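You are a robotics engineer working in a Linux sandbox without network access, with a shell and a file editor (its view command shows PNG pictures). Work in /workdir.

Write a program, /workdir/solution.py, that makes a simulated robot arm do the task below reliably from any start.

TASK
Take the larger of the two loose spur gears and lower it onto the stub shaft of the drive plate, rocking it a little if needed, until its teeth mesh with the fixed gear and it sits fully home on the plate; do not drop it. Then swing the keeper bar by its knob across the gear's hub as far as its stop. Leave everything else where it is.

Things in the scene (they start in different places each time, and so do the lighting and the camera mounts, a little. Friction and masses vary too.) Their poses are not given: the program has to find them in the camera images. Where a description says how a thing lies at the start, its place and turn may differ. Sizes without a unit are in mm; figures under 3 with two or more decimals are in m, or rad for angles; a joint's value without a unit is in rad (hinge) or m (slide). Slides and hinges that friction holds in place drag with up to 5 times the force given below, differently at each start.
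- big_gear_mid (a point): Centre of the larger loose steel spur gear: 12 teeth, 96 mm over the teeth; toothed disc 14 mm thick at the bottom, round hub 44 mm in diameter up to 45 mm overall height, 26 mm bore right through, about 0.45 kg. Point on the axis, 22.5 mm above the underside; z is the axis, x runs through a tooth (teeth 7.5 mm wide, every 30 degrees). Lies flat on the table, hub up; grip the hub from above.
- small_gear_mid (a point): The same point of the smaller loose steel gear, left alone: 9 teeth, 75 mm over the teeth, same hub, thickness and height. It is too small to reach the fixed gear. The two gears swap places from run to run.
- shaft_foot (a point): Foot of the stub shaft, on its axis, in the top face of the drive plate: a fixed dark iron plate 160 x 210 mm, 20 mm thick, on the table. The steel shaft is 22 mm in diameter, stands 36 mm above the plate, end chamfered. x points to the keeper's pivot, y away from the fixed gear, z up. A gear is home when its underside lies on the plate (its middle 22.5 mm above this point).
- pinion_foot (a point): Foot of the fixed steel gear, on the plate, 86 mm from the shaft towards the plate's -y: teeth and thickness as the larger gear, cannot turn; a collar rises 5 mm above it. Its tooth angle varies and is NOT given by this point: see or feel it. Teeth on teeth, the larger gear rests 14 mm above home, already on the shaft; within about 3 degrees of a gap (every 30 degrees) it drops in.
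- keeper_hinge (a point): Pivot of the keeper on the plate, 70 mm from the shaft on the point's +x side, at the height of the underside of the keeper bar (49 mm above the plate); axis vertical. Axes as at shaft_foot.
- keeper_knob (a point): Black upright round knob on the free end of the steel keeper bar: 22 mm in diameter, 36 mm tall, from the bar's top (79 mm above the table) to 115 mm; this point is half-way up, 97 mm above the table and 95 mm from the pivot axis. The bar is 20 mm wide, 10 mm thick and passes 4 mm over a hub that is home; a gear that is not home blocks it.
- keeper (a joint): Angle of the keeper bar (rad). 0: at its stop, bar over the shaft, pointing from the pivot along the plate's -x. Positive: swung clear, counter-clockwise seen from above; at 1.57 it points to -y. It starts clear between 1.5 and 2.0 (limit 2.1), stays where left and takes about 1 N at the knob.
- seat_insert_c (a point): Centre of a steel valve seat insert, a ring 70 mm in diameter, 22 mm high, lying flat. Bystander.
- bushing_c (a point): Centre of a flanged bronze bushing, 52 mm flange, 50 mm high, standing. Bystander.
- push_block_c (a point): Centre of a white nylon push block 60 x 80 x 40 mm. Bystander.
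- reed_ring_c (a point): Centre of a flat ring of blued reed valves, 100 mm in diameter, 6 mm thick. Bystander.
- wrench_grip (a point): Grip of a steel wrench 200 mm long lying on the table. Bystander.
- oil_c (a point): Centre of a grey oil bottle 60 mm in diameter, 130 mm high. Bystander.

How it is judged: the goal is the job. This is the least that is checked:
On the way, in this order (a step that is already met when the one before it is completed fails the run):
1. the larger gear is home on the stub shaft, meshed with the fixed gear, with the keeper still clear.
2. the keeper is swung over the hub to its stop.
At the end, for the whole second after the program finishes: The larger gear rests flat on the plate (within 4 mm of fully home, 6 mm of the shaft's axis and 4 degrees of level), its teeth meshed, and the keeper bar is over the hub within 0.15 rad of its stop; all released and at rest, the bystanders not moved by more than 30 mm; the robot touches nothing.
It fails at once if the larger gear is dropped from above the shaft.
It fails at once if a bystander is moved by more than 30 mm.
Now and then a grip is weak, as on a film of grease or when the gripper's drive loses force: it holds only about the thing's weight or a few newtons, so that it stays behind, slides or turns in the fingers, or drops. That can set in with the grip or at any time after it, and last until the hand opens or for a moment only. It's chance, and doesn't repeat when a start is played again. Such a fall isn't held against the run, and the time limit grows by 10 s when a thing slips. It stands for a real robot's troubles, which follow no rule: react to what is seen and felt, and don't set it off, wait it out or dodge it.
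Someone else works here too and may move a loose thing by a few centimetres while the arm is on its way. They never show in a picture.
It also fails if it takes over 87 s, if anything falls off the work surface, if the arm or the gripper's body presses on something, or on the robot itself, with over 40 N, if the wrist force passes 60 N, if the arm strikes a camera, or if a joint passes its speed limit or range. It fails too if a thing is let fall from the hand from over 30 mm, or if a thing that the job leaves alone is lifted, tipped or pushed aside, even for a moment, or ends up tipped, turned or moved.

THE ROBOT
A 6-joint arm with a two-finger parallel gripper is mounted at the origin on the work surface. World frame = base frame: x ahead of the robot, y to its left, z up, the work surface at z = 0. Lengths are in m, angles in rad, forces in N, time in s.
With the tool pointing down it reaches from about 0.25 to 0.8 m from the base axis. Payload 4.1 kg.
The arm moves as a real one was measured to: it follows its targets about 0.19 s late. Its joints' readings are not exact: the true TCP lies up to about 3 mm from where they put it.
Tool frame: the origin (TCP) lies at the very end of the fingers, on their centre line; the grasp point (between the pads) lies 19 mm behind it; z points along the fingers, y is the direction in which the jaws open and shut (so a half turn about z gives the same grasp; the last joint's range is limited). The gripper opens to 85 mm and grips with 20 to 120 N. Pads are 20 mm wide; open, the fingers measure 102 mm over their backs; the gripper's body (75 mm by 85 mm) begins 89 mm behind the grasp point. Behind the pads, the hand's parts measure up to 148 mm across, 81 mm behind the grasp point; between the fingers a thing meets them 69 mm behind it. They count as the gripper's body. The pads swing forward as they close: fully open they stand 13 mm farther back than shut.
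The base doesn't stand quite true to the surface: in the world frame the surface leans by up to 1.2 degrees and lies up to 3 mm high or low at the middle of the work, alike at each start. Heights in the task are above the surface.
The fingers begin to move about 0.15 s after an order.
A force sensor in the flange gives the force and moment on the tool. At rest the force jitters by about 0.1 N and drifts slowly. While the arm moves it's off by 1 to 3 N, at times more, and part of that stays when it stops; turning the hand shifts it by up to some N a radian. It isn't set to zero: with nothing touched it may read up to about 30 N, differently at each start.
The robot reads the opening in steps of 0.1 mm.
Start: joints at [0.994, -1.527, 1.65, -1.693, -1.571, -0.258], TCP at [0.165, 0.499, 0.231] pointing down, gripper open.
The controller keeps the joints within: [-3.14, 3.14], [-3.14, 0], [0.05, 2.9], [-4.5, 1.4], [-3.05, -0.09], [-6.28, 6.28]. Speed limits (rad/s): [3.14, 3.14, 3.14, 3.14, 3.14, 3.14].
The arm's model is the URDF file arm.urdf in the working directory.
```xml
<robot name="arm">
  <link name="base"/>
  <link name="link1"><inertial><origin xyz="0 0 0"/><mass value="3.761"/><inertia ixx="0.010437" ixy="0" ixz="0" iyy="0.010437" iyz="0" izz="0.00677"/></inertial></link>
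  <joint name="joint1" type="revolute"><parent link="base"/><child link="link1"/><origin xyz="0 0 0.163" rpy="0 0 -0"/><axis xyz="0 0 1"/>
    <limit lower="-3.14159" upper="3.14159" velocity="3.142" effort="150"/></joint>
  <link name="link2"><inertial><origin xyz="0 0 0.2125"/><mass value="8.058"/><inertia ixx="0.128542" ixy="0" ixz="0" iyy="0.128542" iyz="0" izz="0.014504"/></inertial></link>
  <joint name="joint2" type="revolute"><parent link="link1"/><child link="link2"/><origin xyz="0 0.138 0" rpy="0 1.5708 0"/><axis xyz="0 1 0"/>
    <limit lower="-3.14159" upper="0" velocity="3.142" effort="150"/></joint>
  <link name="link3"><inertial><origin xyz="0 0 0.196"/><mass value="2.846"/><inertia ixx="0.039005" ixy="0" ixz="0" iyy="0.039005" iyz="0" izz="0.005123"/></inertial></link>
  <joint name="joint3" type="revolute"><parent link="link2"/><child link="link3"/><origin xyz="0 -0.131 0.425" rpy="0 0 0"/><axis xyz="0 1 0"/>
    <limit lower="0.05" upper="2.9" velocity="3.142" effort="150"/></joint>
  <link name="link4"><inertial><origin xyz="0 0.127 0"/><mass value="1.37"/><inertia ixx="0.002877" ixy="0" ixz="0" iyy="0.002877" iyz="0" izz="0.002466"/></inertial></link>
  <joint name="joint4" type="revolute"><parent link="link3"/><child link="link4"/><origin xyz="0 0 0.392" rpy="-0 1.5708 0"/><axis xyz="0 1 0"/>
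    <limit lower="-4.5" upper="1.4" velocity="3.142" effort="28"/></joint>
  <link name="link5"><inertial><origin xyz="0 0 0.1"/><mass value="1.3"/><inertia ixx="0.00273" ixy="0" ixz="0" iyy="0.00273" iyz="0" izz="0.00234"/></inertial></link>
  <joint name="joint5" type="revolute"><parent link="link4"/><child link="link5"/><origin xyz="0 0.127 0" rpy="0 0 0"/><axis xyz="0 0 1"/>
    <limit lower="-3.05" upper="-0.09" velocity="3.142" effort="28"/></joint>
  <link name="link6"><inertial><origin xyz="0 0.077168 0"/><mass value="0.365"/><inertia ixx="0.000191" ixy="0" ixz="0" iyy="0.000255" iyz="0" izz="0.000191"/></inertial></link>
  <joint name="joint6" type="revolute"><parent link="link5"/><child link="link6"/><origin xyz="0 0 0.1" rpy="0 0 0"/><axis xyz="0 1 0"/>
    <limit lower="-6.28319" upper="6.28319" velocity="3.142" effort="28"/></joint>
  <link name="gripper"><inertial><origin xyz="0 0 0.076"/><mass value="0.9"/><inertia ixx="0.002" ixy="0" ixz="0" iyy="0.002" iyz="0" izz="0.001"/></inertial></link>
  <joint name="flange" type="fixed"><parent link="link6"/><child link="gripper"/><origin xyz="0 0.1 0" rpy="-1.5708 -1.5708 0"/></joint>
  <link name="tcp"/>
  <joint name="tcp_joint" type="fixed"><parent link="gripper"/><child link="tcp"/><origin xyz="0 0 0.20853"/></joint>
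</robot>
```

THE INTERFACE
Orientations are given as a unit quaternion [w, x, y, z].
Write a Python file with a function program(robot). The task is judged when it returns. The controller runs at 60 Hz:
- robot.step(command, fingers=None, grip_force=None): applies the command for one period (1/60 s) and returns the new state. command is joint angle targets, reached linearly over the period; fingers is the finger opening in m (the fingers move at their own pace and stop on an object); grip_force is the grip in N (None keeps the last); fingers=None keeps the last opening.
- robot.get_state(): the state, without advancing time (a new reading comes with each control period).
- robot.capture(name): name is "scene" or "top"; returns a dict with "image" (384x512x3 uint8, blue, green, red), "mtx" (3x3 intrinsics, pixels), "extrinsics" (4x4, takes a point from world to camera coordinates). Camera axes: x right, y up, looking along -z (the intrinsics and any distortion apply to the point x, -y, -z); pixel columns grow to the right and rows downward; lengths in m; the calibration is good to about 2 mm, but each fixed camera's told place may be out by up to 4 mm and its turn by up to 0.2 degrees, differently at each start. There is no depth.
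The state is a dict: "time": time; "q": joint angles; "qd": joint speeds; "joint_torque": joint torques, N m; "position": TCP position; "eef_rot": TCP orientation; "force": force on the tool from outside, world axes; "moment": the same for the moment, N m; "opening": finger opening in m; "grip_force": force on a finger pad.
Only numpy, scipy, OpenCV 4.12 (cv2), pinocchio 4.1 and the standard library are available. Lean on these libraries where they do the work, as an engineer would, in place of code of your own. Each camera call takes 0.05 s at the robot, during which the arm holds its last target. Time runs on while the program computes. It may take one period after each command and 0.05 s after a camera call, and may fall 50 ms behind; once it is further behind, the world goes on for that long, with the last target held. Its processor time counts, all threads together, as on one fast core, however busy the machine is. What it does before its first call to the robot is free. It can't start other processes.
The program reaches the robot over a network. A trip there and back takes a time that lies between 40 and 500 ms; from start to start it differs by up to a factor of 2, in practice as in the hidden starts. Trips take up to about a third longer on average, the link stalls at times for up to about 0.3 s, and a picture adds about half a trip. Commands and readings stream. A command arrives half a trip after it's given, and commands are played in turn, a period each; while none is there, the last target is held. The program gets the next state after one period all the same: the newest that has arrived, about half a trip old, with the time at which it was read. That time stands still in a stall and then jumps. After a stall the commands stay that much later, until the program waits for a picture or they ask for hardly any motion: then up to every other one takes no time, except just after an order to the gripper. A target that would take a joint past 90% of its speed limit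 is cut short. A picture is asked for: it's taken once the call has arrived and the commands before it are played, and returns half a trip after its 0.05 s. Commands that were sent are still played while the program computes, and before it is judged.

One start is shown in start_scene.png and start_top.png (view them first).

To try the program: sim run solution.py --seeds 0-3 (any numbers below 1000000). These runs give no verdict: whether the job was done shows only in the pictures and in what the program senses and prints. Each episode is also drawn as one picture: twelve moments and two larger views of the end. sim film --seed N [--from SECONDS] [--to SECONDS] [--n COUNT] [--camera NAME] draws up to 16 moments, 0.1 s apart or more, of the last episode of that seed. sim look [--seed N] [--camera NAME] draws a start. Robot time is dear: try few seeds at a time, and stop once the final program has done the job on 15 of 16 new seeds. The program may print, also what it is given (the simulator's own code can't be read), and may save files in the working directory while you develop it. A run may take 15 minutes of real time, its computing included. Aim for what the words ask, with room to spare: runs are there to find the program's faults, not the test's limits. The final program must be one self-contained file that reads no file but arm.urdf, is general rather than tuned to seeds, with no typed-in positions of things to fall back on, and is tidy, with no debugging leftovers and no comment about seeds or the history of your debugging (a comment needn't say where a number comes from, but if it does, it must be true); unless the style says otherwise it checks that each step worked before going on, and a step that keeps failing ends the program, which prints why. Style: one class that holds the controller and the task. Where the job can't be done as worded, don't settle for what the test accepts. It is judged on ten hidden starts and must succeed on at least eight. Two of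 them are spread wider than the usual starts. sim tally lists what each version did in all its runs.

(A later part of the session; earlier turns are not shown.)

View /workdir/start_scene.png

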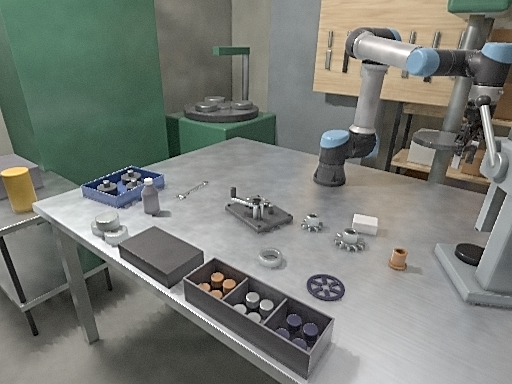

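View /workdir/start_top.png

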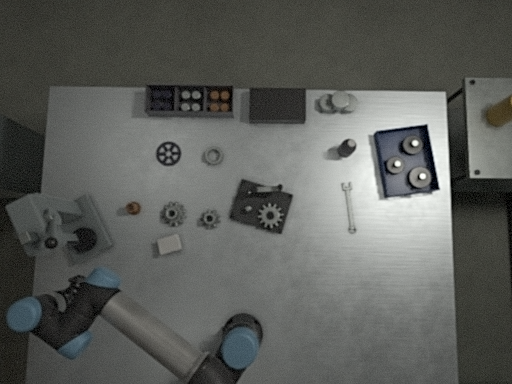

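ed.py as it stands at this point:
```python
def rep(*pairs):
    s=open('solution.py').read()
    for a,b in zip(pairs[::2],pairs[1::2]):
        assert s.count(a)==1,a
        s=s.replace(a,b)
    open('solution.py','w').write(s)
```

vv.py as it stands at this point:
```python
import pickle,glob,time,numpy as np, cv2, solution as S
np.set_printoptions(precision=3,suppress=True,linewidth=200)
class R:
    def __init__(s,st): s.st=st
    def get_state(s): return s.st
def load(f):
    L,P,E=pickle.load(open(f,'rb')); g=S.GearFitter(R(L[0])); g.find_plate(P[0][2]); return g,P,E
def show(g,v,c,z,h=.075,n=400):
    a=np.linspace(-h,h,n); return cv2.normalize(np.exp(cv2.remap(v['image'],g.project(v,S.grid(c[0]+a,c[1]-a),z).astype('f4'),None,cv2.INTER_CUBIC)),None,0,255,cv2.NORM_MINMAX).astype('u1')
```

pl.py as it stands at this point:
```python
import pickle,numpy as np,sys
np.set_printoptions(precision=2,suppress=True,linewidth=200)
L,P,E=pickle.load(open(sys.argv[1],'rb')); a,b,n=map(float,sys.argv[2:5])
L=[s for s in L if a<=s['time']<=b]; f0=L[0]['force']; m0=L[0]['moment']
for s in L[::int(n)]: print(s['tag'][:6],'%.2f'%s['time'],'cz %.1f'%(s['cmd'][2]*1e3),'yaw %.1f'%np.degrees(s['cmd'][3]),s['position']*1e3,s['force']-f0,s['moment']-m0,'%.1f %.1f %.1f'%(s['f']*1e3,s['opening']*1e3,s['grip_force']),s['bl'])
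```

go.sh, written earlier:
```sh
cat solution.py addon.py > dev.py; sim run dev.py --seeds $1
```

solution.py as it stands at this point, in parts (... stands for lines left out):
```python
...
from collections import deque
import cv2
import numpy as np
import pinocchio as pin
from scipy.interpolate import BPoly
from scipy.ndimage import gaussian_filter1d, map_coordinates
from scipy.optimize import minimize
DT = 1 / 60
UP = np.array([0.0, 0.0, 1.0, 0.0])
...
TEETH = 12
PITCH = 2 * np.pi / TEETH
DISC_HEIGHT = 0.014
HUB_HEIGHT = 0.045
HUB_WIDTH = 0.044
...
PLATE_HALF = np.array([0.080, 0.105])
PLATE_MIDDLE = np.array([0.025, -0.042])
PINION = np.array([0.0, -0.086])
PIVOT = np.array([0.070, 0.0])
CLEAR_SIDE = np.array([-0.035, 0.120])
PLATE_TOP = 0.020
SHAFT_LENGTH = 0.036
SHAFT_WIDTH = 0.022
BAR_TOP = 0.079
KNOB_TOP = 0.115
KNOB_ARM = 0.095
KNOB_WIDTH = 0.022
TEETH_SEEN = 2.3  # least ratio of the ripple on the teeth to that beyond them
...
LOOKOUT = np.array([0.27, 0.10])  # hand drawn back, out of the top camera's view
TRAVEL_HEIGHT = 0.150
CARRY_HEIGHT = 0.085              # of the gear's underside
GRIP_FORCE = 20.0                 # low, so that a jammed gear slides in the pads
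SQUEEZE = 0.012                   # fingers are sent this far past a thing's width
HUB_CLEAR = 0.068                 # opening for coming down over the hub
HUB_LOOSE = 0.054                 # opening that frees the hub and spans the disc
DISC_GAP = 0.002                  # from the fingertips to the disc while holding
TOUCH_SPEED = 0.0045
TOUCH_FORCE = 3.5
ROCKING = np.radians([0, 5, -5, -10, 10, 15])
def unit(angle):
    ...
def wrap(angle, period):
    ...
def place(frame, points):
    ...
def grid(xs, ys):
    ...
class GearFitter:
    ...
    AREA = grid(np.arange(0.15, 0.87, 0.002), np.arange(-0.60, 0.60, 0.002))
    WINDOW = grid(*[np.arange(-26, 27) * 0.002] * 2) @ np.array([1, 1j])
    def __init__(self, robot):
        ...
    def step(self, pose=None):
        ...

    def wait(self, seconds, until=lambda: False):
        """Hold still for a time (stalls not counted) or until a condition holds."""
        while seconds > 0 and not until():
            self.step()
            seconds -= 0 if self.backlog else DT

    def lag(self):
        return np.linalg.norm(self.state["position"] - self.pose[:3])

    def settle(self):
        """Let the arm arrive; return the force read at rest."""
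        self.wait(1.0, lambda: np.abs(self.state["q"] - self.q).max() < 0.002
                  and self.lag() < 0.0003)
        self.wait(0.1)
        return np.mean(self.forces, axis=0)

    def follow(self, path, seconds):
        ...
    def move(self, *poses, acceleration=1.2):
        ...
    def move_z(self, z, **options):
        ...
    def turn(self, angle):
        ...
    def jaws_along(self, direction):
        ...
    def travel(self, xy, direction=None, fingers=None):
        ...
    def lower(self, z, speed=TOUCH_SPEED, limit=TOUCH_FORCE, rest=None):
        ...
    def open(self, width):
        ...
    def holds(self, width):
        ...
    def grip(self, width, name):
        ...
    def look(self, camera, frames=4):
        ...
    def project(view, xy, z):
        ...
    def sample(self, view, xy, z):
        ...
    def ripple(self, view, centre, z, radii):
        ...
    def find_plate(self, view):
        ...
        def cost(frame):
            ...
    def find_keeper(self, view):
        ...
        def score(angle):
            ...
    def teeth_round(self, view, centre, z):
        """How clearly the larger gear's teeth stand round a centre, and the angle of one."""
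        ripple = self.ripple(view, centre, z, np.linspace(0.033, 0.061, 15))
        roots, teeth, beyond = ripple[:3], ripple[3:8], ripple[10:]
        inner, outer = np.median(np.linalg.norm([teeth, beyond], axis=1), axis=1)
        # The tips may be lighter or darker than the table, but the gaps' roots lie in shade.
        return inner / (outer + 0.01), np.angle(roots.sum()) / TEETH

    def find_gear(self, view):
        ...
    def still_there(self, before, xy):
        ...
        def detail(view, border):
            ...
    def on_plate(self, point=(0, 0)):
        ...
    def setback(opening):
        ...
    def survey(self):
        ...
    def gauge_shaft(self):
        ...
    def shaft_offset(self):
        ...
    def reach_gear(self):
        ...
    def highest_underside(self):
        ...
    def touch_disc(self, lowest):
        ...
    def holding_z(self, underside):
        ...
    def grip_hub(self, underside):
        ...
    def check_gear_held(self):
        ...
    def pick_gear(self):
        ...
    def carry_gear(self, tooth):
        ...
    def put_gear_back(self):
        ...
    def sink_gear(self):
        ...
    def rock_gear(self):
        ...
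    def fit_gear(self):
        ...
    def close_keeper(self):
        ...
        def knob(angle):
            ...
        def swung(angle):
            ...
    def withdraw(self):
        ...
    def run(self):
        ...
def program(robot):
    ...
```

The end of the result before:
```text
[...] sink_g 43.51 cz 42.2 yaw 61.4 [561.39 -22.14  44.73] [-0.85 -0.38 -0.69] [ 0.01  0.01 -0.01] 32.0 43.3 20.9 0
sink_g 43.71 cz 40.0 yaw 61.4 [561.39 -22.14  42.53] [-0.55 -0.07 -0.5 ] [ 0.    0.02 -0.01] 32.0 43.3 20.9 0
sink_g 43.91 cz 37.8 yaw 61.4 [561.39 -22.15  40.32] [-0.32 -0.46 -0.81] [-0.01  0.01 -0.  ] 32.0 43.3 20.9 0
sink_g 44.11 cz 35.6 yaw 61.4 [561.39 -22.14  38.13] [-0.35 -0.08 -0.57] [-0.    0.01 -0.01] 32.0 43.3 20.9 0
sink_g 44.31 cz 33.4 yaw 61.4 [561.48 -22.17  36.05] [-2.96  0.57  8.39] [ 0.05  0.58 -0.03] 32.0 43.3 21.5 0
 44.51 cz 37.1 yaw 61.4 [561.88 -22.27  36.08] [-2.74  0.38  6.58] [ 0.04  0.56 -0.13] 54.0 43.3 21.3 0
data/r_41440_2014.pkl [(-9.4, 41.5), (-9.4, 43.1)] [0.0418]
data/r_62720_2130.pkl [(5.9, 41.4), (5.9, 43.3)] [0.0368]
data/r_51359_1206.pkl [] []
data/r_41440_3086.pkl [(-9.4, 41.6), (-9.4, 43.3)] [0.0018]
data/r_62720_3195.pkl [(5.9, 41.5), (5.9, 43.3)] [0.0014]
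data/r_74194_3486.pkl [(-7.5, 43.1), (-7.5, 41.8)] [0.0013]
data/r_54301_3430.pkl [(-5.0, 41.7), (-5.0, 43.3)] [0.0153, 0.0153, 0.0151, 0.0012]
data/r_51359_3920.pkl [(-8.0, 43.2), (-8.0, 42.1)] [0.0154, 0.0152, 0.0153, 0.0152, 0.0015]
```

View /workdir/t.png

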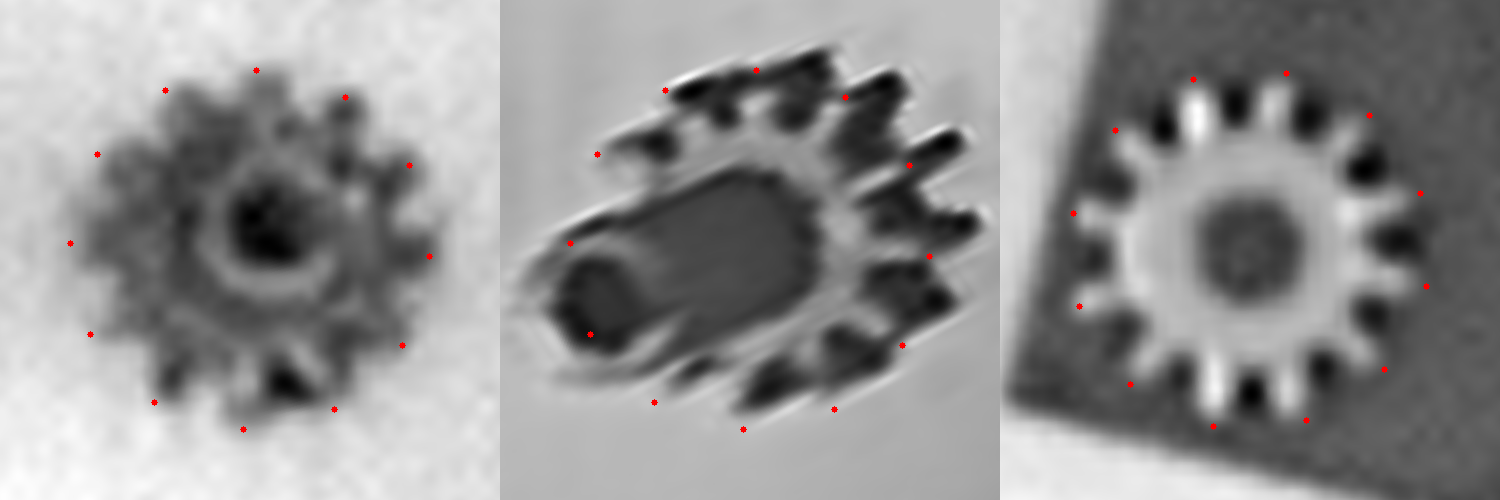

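```bash
cd /workdir; python3 - <<'E'
from ed import rep
rep('''max() < 0.002
                  and self.lag() < 0.0003)
        self.wait(0.1)''','''max() < 0.004
                  and np.linalg.norm(self.state["position"] - self.pose[:3]) < 0.001)
        self.wait(0.12)''',
'''    def lag(self):
        return np.linalg.norm(self.state["position"] - self.pose[:3])

''','',
'roots, teeth, beyond = ripple[:3], ripple[3:8], ripple[10:]','roots, teeth, tips, beyond = ripple[:3], ripple[3:8], ripple[6:9], ripple[10:]',
'''# The tips may be lighter or darker than the table, but the gaps' roots lie in shade.''','''# Teeth are lighter than the shade at their roots and darker than the table at their tips.''',
'np.angle(roots.sum())','np.angle(roots.sum() - tips.sum())')
from vv import *
g,P,E=load('data/r_54301_3430.pkl'); print(g.find_gear([p[2] for p in P if p[0]=='top'][1]))
E
sh go.sh 10-17
```

```text
(array([0.574, 0.243]), np.float64(-0.04496537841912196))
seed 10: ran (48.71 s, 0.05 s of it while the program computed)
  peaks (forces smoothed over 0.04 s; joint_speed as a share of its limit): {'wrist_N': 17.71, 'joint_speed': 0.62}
  printed:
    0.0 survey [ 0.6162 -0.016  -0.2095  1.66  ]
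    13.2 gauge_shaft [-0.0004  0.0031  0.0023]
       clarity 3.6 [0.556  0.3351]
    13.2 find_gear [0.556  0.3351 0.2387]
    17.2 still_there True
    20.3 touch_disc -0.0004
    25.6 pick_gear None
    33.4 sink_gear 0.0012
    35.3 touch_disc 0.0208
    47.3 close_keeper None
    The gear is home and the keeper is at its stop.
    data/r_82545_2755.pkl
seed 11: ran (50.81 s, 0.06 s of it while the program computed)
  peaks (forces smoothed over 0.04 s; joint_speed as a share of its limit): {'wrist_N': 18.46, 'joint_speed': 0.69}
  printed:
    0.0 survey [ 0.5389 -0.2092 -0.2787  1.92  ]
    13.1 gauge_shaft [0.0047 0.0022 0.0019]
       clarity 2.2 [0.5852 0.2329]
    13.1 find_gear EXC
    Fitting the gear: the larger gear is not in sight.
       clarity 4.3 [0.5852 0.2335]
    16.6 find_gear [ 0.5852  0.2335 -0.0211]
    19.6 still_there True
    22.6 touch_disc 0.0006
    27.8 pick_gear None
    35.1 sink_gear 0.0013
    37.0 touch_disc 0.0209
    49.4 close_keeper None
    The gear is home and the keeper is at its stop.
    data/r_40538_2851.pkl
seed 12: ran (49.95 s, 0.07 s of it while the program computed)
  peaks (forces smoothed over 0.04 s; joint_speed as a share of its limit): {'wrist_N': 18.76, 'joint_speed': 0.64}
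  printed:
    0.0 survey [ 0.5105 -0.0411 -0.1922  1.92  ]
    14.2 gauge_shaft [-0.0003 -0.0014  0.0012]
       clarity 6.0 [0.6004 0.3175]
    14.2 find_gear [ 0.6004  0.3175 -0.0925]
    18.2 still_there True
    21.1 touch_disc 0.0013
    26.4 pick_gear None
    34.2 sink_gear 0.0011
    36.0 touch_disc 0.0208
    48.6 close_keeper None
    The gear is home and the keeper is at its stop.
    data/r_66560_2820.pkl
seed 13: ran (70.99 s, 0.17 s of it while the program computed)
  peaks (forces smoothed over 0.04 s; joint_speed as a share of its limit): {'wrist_N': 18.88, 'joint_speed': 0.61}; upsets: ['big_gear was moved 32 mm at 15.9 s']
  printed:
    0.0 survey [ 0.5567  0.0337 -0.1416  1.96  ]
    13.6 gauge_shaft [-0.0024  0.0028  0.0015]
       clarity 6.6 [0.582  0.3791]
    13.6 find_gear [0.582  0.3791 0.0252]
    17.5 still_there False
    Fitting the gear: the gear has been moved.
       clarity 5.5 [0.5645 0.3526]
    20.4 find_gear [0.5645 0.3526 0.0163]
    24.2 still_there True
    27.4 touch_disc 0.0005
    32.7 pick_gear EXC
    Fitting the gear: the gear slipped out of the fingers.
       clarity 5.1 [0.5633 0.3543]
    35.4 find_gear [0.5633 0.3543 0.034 ]
    39.1 still_there True
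    42.3 touch_disc 0.0005
    47.6 pick_gear None
    54.6 sink_gear 0.0038
    57.1 touch_disc 0.0208
    69.5 close_keeper None
    The gear is home and the keeper is at its stop.
    data/r_49182_3956.pkl
seed 14: ran (73.66 s, 0.12 s of it while the program computed)
  peaks (forces smoothed over 0.04 s; joint_speed as a share of its limit): {'wrist_N': 22.36, 'joint_speed': 0.62}
  printed:
    0.0 survey [ 0.5658 -0.0042  0.2179  1.72  ]
    13.1 gauge_shaft [ 0.0042 -0.002   0.0018]
       clarity 6.8 [0.5143 0.3302]
    13.1 find_gear [0.5143 0.3302 0.0981]
    16.9 still_there True
    19.9 touch_disc -0.0003
    25.1 pick_gear None
    27.8 sink_gear EXC
    Fitting the gear: the gear slipped out of the fingers.
       clarity 4.4 [0.5156 0.2761]
    30.4 find_gear [0.5156 0.2761 0.1668]
    33.1 still_there True
    43.6 touch_disc -0.0003
    48.8 pick_gear None
    54.9 sink_gear 0.0175
    57.5 sink_gear 0.0037
    59.8 touch_disc 0.0209
    72.2 close_keeper None
    The gear is home and the keeper is at its stop.
    data/r_75373_4217.pkl
seed 15: ran (47.9 s)
  peaks (forces smoothed over 0.04 s; joint_speed as a share of its limit): {'wrist_N': 14.43, 'joint_speed': 0.61}
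  printed:
    0.0 survey [ 0.647  -0.0009 -0.2718  1.74  ]
    13.2 gauge_shaft [ 0.0035 -0.0012  0.0027]
       clarity 2.9 [0.4658 0.3333]
    13.2 find_gear [0.4658 0.3333 0.0534]
    17.2 still_there True
    20.6 touch_disc -0.0018
    25.9 pick_gear None
    33.3 sink_gear 0.001
    35.0 touch_disc 0.021
    46.5 close_keeper None
    The gear is home and the keeper is at its stop.
    data/r_48607_2711.pkl
seed 16: ran (47.96 s)
  peaks (forces smoothed over 0.04 s; joint_speed as a share of its limit): {'wrist_N': 19.29, 'joint_speed': 0.65}; upsets: ['big_gear was moved 20 mm at 1.8 s']
  printed:
    0.0 survey [ 0.5729 -0.1094 -0.097   1.54  ]
    12.8 gauge_shaft [0.003  0.0051 0.002 ]
       clarity 3.3 [0.5579 0.2141]
    12.8 find_gear [0.5579 0.2141 0.2543]
    16.6 still_there True
    19.7 touch_disc -0.0
    24.9 pick_gear None
    32.0 sink_gear 0.001
    33.8 touch_disc 0.0209
    46.6 close_keeper None
    The gear is home and the keeper is at its stop.
    data/r_36027_2723.pkl
seed 17: ran (48.27 s, 0.05 s of it while the program computed)
  peaks (forces smoothed over 0.04 s; joint_speed as a share of its limit): {'wrist_N': 21.66, 'joint_speed': 0.65}
  printed:
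    0.0 survey [ 0.5445 -0.0833 -0.0761  1.86  ]
    12.9 gauge_shaft [ 0.0059 -0.002   0.0016]
       clarity 4.3 [0.4995 0.2864]
    12.9 find_gear [0.4995 0.2864 0.2207]
    16.9 still_there True
    19.9 touch_disc -0.0003
    25.1 pick_gear None
    32.6 sink_gear 0.0013
    34.4 touch_disc 0.021
    46.9 close_keeper None
    The gear is home and the keeper is at its stop.
    data/r_46116_2744.pkl
seed 10 drawn, picture: /workdir/pics/film_21_10.png
seed 11 drawn, picture: /workdir/pics/film_21_11.png
seed 12 drawn, picture: /workdir/pics/film_21_12.png
seed 13 drawn, picture: /workdir/pics/film_21_13.png
seed 14 drawn, picture: /workdir/pics/film_21_14.png
seed 15 drawn, picture: /workdir/pics/film_21_15.png
seed 16 drawn, picture: /workdir/pics/film_21_16.png
seed 17 drawn, picture: /workdir/pics/film_21_17.png
8 run
```

```bash
cd /workdir; python3 pl.py data/r_49182_3956.pkl 31.2 33 8; echo;  python3 pl.py data/r_75373_4217.pkl 23.8 27 8; echo; python3 pl.py data/r_75373_4217.pkl 47.2 55.2 15; sim tally; python3 - <<'E'
from vv import *
out=[]
for f,c in(('40538_2851',(.585,.233)),('48607_2711',(.466,.333)),('36027_2723',(.558,.214))):
    g,P,E=load('data/r_%s.pkl'%f)
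    for v in [p[2] for p in P if p[0]=='top'][:2]:
        out.append(show(g,v,c,.014,.09,330)); cc=g.find_gear(P[0][2])[0]; r=g.ripple(v,cc,.014,np.linspace(.033,.061,15)); print(f,np.median(abs(r),axis=1),g.teeth_round(v,cc,.014)[0])
cv2.imwrite('t.png',np.hstack(out))
mm=cv2.minMaxLoc
def m(x):
    r=mm(x); print('  ',round(r[1],2),np.subtract(r[3],20),round(x[19:22,19:22].max().item(),2),end=''); return r
cv2.minMaxLoc=m
for f in glob.glob('data/r_*'):
    g,P,E=load(f)
    for i,e in enumerate(E):
        if e[0]=='still_there':
            Sx=[p[2] for p in P if p[0]=='scene' and p[1]<=e[1]]; g.look=lambda *a:Sx[-1]; g.still_there(Sx[-2],E[i-1][2][:2])
    print()
E
```

View /workdir/t.png

View /workdir/pics/film_21_14.png

```text
pick_g 31.21 cz 15.2 yaw 14.2 [562.07 355.4   15.17] [0. 0. 0.] [0. 0. 0.] 32.0 52.4 0.0 0
pick_g 31.34 cz 15.2 yaw 14.2 [562.29 355.49  15.46] [-0.11 -0.15  1.88] [ 0.09 -0.1   0.01] 32.0 41.7 22.2 0
pick_g 31.48 cz 15.2 yaw 14.2 [562.29 355.48  15.45] [ 0.12 -0.07  2.12] [ 0.08 -0.21 -0.  ] 32.0 41.7 22.2 0
pick_g 31.61 cz 17.4 yaw 14.2 [562.29 355.48  15.44] [-0.14 -0.08  2.12] [ 0.07 -0.21  0.01] 32.0 41.7 22.2 0
pick_g 31.74 cz 27.1 yaw 14.2 [562.15 355.38  15.72] [ 0.87  0.05 -1.83] [ 0.04 -0.39  0.02] 32.0 41.7 21.9 0
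pick_g 31.88 cz 44.5 yaw 14.2 [561.99 355.33  19.66] [ 0.22 -0.1  -2.02] [ 0.1  -0.36  0.01] 32.0 41.7 20.5 0
pick_g 32.01 cz 65.3 yaw 14.2 [561.96 355.33  30.43] [-0.22 -0.05 -2.15] [ 0.04 -0.09  0.01] 32.0 41.4 20.4 0
pick_g 32.14 cz 84.0 yaw 14.2 [562.19 355.43  47.4 ] [ 0.09 -1.02 -0.57] [-0.2   0.    0.01] 32.0 36.0 0.0 0
pick_g 32.27 cz 95.8 yaw 14.2 [562.31 355.49  66.88] [0.09 0.29 0.69] [0.   0.01 0.01] 32.0 32.0 0.0 0
pick_g 32.41 cz 99.6 yaw 14.2 [562.37 355.53  83.72] [0.54 0.09 0.65] [-0.01  0.01 -0.01] 32.0 32.0 0.0 0
pick_g 32.54 cz 99.7 yaw 14.2 [562.31 355.5   94.19] [0.   0.36 0.82] [0.03 0.   0.02] 32.0 32.0 0.0 0
pick_g 32.67 cz 99.7 yaw 14.2 [562.2  355.45  98.26] [0.12 0.19 0.25] [0.01 0.03 0.01] 32.0 32.0 0.0 0
 32.81 cz 99.7 yaw 14.2 [562.11 355.42  99.33] [ 0.23  0.05 -0.07] [-0.01  0.    0.02] 54.0 32.0 0.0 0
 32.94 cz 99.7 yaw 14.2 [562.09 355.41  99.6 ] [ 0.1  -0.03  0.17] [-0.    0.01  0.03] 54.0 36.7 0.0 0

pick_g 23.81 cz 14.6 yaw 14.1 [518.68 328.29  14.88] [0. 0. 0.] [0. 0. 0.] 32.0 42.2 21.9 0
pick_g 23.94 cz 15.0 yaw 14.1 [518.67 328.27  14.87] [ 0.19 -0.18  0.05] [0.01 0.   0.  ] 32.0 42.2 21.9 0
pick_g 24.07 cz 20.7 yaw 14.1 [518.57 328.24  14.93] [ 0.97  0.57 -4.68] [ 0.09 -0.31 -0.  ] 32.0 42.2 21.5 0
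pick_g 24.21 cz 34.7 yaw 14.1 [518.   328.01  17.14] [ 0.32  0.48 -9.16] [ 0.04 -0.07 -0.01] 32.0 42.1 21.2 0
pick_g 24.33 cz 54.6 yaw 14.1 [517.99 328.02  25.43] [ 0.01 -0.04 -8.6 ] [ 0.02 -0.08  0.  ] 32.0 42.1 21.2 0
pick_g 24.47 cz 75.2 yaw 14.1 [518.16 328.08  40.89] [ 0.45  0.49 -8.35] [ 0.02 -0.07 -0.  ] 32.0 42.1 21.2 0
pick_g 24.61 cz 91.1 yaw 14.1 [518.37 328.17  61.44] [ 0.69 -0.15 -7.66] [ 0.02 -0.06 -0.01] 32.0 42.1 21.2 0
pick_g 24.74 cz 98.8 yaw 14.1 [518.47 328.2   79.48] [ 0.43  0.37 -7.43] [ 0.01 -0.07 -0.  ] 32.0 42.1 21.2 0
pick_g 24.88 cz 99.9 yaw 14.1 [518.44 328.2   91.85] [ 0.44  0.09 -6.74] [ 0.02 -0.05  0.01] 32.0 42.1 21.2 0
pick_g 25.01 cz 99.9 yaw 14.1 [518.32 328.15  97.32] [ 0.82  0.73 -7.42] [ 0.02 -0.07 -0.01] 32.0 42.1 21.2 0
 25.14 cz 99.9 yaw 14.2 [518.21 328.12  98.86] [ 0.37  0.11 -7.88] [ 0.01 -0.04  0.  ] 32.0 42.1 21.2 0
 25.27 cz 99.9 yaw 14.7 [518.23 327.99  99.24] [ 0.55  0.38 -8.14] [ 0.04 -0.08 -0.02] 32.0 42.1 21.2 0
 25.41 cz 99.9 yaw 16.7 [518.11 326.69  99.34] [ 0.5   0.49 -8.34] [ 0.1  -0.07 -0.01] 32.0 42.1 21.2 0
 25.54 cz 99.9 yaw 20.4 [517.89 321.11  99.32] [ 0.5   1.26 -7.89] [ 0.15 -0.06 -0.  ] 32.0 42.1 21.2 0
 25.68 cz 99.9 yaw 26.0 [517.63 308.76  99.36] [ 0.21  1.35 -7.92] [ 0.16 -0.06  0.02] 32.0 42.1 21.2 0
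 25.81 cz 99.9 yaw 33.5 [517.65 288.43  99.66] [ 0.22  1.56 -3.98] [ 0.14 -0.07  0.03] 32.0 40.1 16.4 0
 25.94 cz 99.9 yaw 42.5 [518.14 260.45  99.97] [ 0.59  1.36 -2.86] [ 0.07 -0.    0.06] 32.0 32.0 0.0 0
 26.07 cz 99.9 yaw 52.6 [519.35 226.48 100.01] [ 0.07  0.5  -2.51] [0.08 0.01 0.11] 32.0 32.0 0.0 0
 26.21 cz 99.9 yaw 63.1 [521.87 188.95 100.01] [ 0.84  1.32 -2.56] [0.03 0.01 0.15] 32.0 32.0 0.0 0
 26.33 cz 99.9 yaw 73.5 [525.69 152.96  99.99] [ 1.05  0.41 -2.32] [0.03 0.01 0.17] 32.0 32.0 0.0 0
 26.48 cz 99.9 yaw 83.3 [531.73 113.93 100.  ] [ 0.15  0.29 -3.  ] [0.03 0.05 0.22] 32.0 32.0 0.0 0
 26.61 cz 99.9 yaw 91.7 [538.68  80.94  99.93] [ 1.53  1.89 -1.73] [0.01 0.05 0.25] 32.0 32.0 0.0 0
 26.73 cz 99.9 yaw 98.6 [545.87  54.58  99.94] [-0.01 -0.18 -2.69] [-0.    0.05  0.27] 32.0 32.0 0.0 0
 26.88 cz 99.9 yaw 103.5 [553.85  30.79  99.91] [ 0.66 -0.48 -2.33] [-0.02  0.06  0.28] 32.0 32.0 0.0 0

pick_g 47.21 cz 14.6 yaw 17.7 [519.77 274.14  14.64] [0. 0. 0.] [0. 0. 0.] 32.0 62.0 0.0 0
pick_g 47.46 cz 14.6 yaw 17.7 [519.98 274.21  14.92] [-0.29 -0.02  3.29] [-0.01 -0.02  0.01] 32.0 42.2 21.8 0
pick_g 47.71 cz 16.3 yaw 17.7 [519.95 274.25  14.87] [-0.19  0.36  1.79] [ 0.18 -0.18  0.01] 32.0 41.8 20.7 0
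pick_g 47.95 cz 39.3 yaw 17.7 [519.34 274.02  18.46] [ 0.34 -0.29 -5.64] [ 0.02 -0.08 -0.02] 32.0 41.6 23.0 0
pick_g 48.21 cz 77.6 yaw 17.7 [519.47 274.07  44.42] [ 0.48 -0.03 -5.16] [ 0.01 -0.02  0.02] 32.0 41.6 23.0 0
pick_g 48.46 cz 98.8 yaw 17.7 [519.76 274.16  79.53] [ 0.42  0.09 -4.79] [ 0.03 -0.03 -0.  ] 32.0 41.6 23.0 0
pick_g 48.71 cz 99.9 yaw 17.7 [519.62 274.12  96.96] [-0.12  0.05 -4.71] [ 0.01 -0.03  0.01] 32.0 41.6 23.0 0
 48.96 cz 99.9 yaw 18.1 [519.46 274.04  99.22] [ 0.19  0.28 -4.97] [ 0.03 -0.04 -0.01] 32.0 41.6 23.0 0
 49.21 cz 99.9 yaw 22.9 [519.23 270.25  99.39] [-0.03  0.96 -4.99] [ 0.12 -0.03 -0.  ] 32.0 41.6 23.0 0
 49.45 cz 99.9 yaw 34.8 [518.54 249.67  99.42] [ 0.    1.59 -4.9 ] [ 0.16 -0.03  0.03] 32.0 41.6 23.0 0
 49.71 cz 99.9 yaw 52.7 [519.16 203.24  99.49] [ 0.09  0.85 -4.25] [0.09 0.03 0.07] 32.0 41.6 23.0 0
 49.96 cz 99.9 yaw 72.7 [524.52 143.11  99.5 ] [ 0.17  0.81 -4.55] [0.05 0.08 0.15] 32.0 41.6 23.0 0
 50.20 cz 99.9 yaw 90.6 [535.75  84.77  99.47] [ 0.91  0.11 -4.85] [-0.04  0.08  0.22] 32.0 41.6 23.0 0
 50.46 cz 99.9 yaw 102.5 [551.29  35.24  99.45] [ 1.07 -0.22 -4.02] [-0.06  0.07  0.27] 32.0 41.6 23.0 0
 50.71 cz 99.9 yaw 107.3 [563.5    6.43  99.47] [ 0.36  0.92 -5.  ] [-0.06  0.05  0.27] 32.0 41.6 23.0 0
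 50.96 cz 99.9 yaw 107.7 [568.78  -4.37  99.4 ] [ 0.52  1.23 -5.15] [-0.03  0.07  0.3 ] 32.0 41.6 23.0 0
 51.21 cz 99.9 yaw 107.7 [569.57  -5.93  99.41] [ 0.21  1.16 -4.92] [0.01 0.1  0.28] 32.0 41.6 23.0 0
sink_g 51.45 cz 98.1 yaw 107.7 [569.64  -6.03  99.42] [ 0.52  1.29 -4.98] [0.04 0.09 0.29] 32.0 41.6 23.0 0
sink_g 51.71 cz 92.6 yaw 107.7 [569.67  -6.05  96.69] [ 0.47  1.59 -4.63] [0.02 0.12 0.28] 32.0 41.6 23.0 0
sink_g 51.96 cz 87.1 yaw 107.7 [569.64  -6.03  91.44] [ 0.49  0.98 -4.84] [0.02 0.1  0.27] 32.0 41.6 23.0 0
sink_g 52.21 cz 81.6 yaw 107.7 [569.64  -6.05  85.96] [ 0.46  1.01 -4.56] [0.01 0.08 0.28] 32.0 41.6 23.0 0
sink_g 52.46 cz 76.1 yaw 107.7 [569.64  -6.05  80.47] [ 0.69  0.78 -4.29] [0.03 0.09 0.28] 32.0 41.6 23.0 0
sink_g 52.71 cz 72.6 yaw 107.7 [569.64  -6.04  74.97] [ 0.67  0.79 -4.22] [0.02 0.09 0.29] 32.0 41.6 23.0 0
sink_g 52.95 cz 71.1 yaw 107.7 [569.61  -6.04  72.36] [ 0.54  0.66 -4.38] [0.03 0.09 0.28] 32.0 41.6 23.0 0
sink_g 53.21 cz 68.4 yaw 107.7 [569.62  -6.04  70.29] [ 0.77  0.86 -4.71] [0.02 0.12 0.28] 32.0 41.6 23.0 0
sink_g 53.46 cz 65.6 yaw 107.7 [569.62  -6.03  67.59] [-0.04  0.61 -4.62] [0.03 0.11 0.28] 32.0 41.6 23.0 0
sink_g 53.71 cz 62.9 yaw 107.7 [569.62  -6.04  64.85] [ 0.18  0.75 -4.56] [0.03 0.1  0.29] 32.0 41.6 23.0 0
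sink_g 53.95 cz 60.1 yaw 107.7 [569.63  -6.04  62.2 ] [ 0.5   1.17 -4.78] [0.02 0.1  0.26] 32.0 41.6 23.0 0
sink_g 54.21 cz 57.4 yaw 107.7 [569.62  -6.04  59.36] [ 0.41  0.82 -4.47] [0.03 0.1  0.28] 32.0 41.6 23.0 0
sink_g 54.45 cz 54.6 yaw 107.7 [569.63  -6.05  56.71] [ 0.41  0.69 -4.25] [0.04 0.09 0.27] 32.0 41.6 23.0 0
sink_g 54.71 cz 51.9 yaw 107.7 [569.62  -6.05  53.86] [ 0.83  0.89 -4.82] [0.04 0.1  0.28] 32.0 41.6 23.0 0
 54.96 cz 53.4 yaw 108.1 [570.19  -6.23  51.9 ] [-1.22  1.83  8.86] [-0.16  0.6   0.22] 32.0 41.6 24.2 0
version 1, grab.py: 4 runs, on seeds 0-3; peak wrist force 0 N, highest fall 0 mm, largest shift of a thing to be left alone 0 mm
version 2, exp.py: 1 runs, on seeds 0; peak wrist force 35 N, highest fall 0 mm, largest shift of a thing to be left alone 0 mm
version 3, dev.py: 2 runs, on seeds 0-1; peak wrist force 28 N, highest fall 7 mm, largest shift of a thing to be left alone 0 mm
version 4, dev.py: 4 runs, on seeds 0-3; peak wrist force 31 N, highest fall 0 mm, largest shift of a thing to be left alone 0 mm
version 5, inj.py: 2 runs, on seeds 3-4; peak wrist force 31 N, highest fall 0 mm, largest shift of a thing to be left alone 0 mm
version 6, dev.py: 8 runs, on seeds 10-17; peak wrist force 22 N, highest fall 37 mm, largest shift of a thing to be left alone 0 mm
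The program as it stands hasn't run.
40538_2851 [0.052 0.073 0.084 0.088 0.076 0.058 0.037 0.019 0.014 0.012 0.007 0.003 0.007 0.008 0.006] 5.6122232526984295
40538_2851 [0.032 0.044 0.042 0.035 0.027 0.018 0.017 0.015 0.012 0.012 0.007 0.006 0.008 0.007 0.006] 2.1575630664680236
48607_2711 [0.037 0.053 0.055 0.043 0.031 0.02  0.024 0.031 0.026 0.015 0.008 0.004 0.004 0.004 0.004] 3.3929981062031866
48607_2711 [0.033 0.042 0.045 0.038 0.027 0.018 0.023 0.03  0.028 0.019 0.01  0.005 0.005 0.004 0.003] 2.89458126474611
36027_2723 [0.053 0.069 0.075 0.076 0.063 0.045 0.033 0.027 0.025 0.016 0.012 0.008 0.006 0.005 0.004] 4.541753858284121
36027_2723 [0.015 0.016 0.017 0.022 0.022 0.02  0.016 0.014 0.013 0.01  0.01  0.008 0.006 0.006 0.006] 1.3911428166838564
   0.99 [0 0] 0.99
   0.98 [0 0] 0.98
   0.9 [0 0] 0.9
   0.96 [0 0] 0.96   0.99 [0 0] 0.99
   0.92 [0 0] 0.92
   0.84 [9 1] 0.04   0.98 [0 0] 0.98
   0.96 [0 0] 0.96
   0.95 [0 0] 0.95
   0.97 [0 0] 0.97
   0.97 [0 0] 0.97
   0.84 [9 1] 0.05
   0.97 [0 0] 0.97
   0.85 [-5  2] 0.07   0.97 [0 0] 0.97
   0.98 [0 0] 0.98
   0.97 [0 0] 0.97
   0.74 [-8 -6] -0.03   0.91 [0 0] 0.91   0.94 [0 0] 0.94
```

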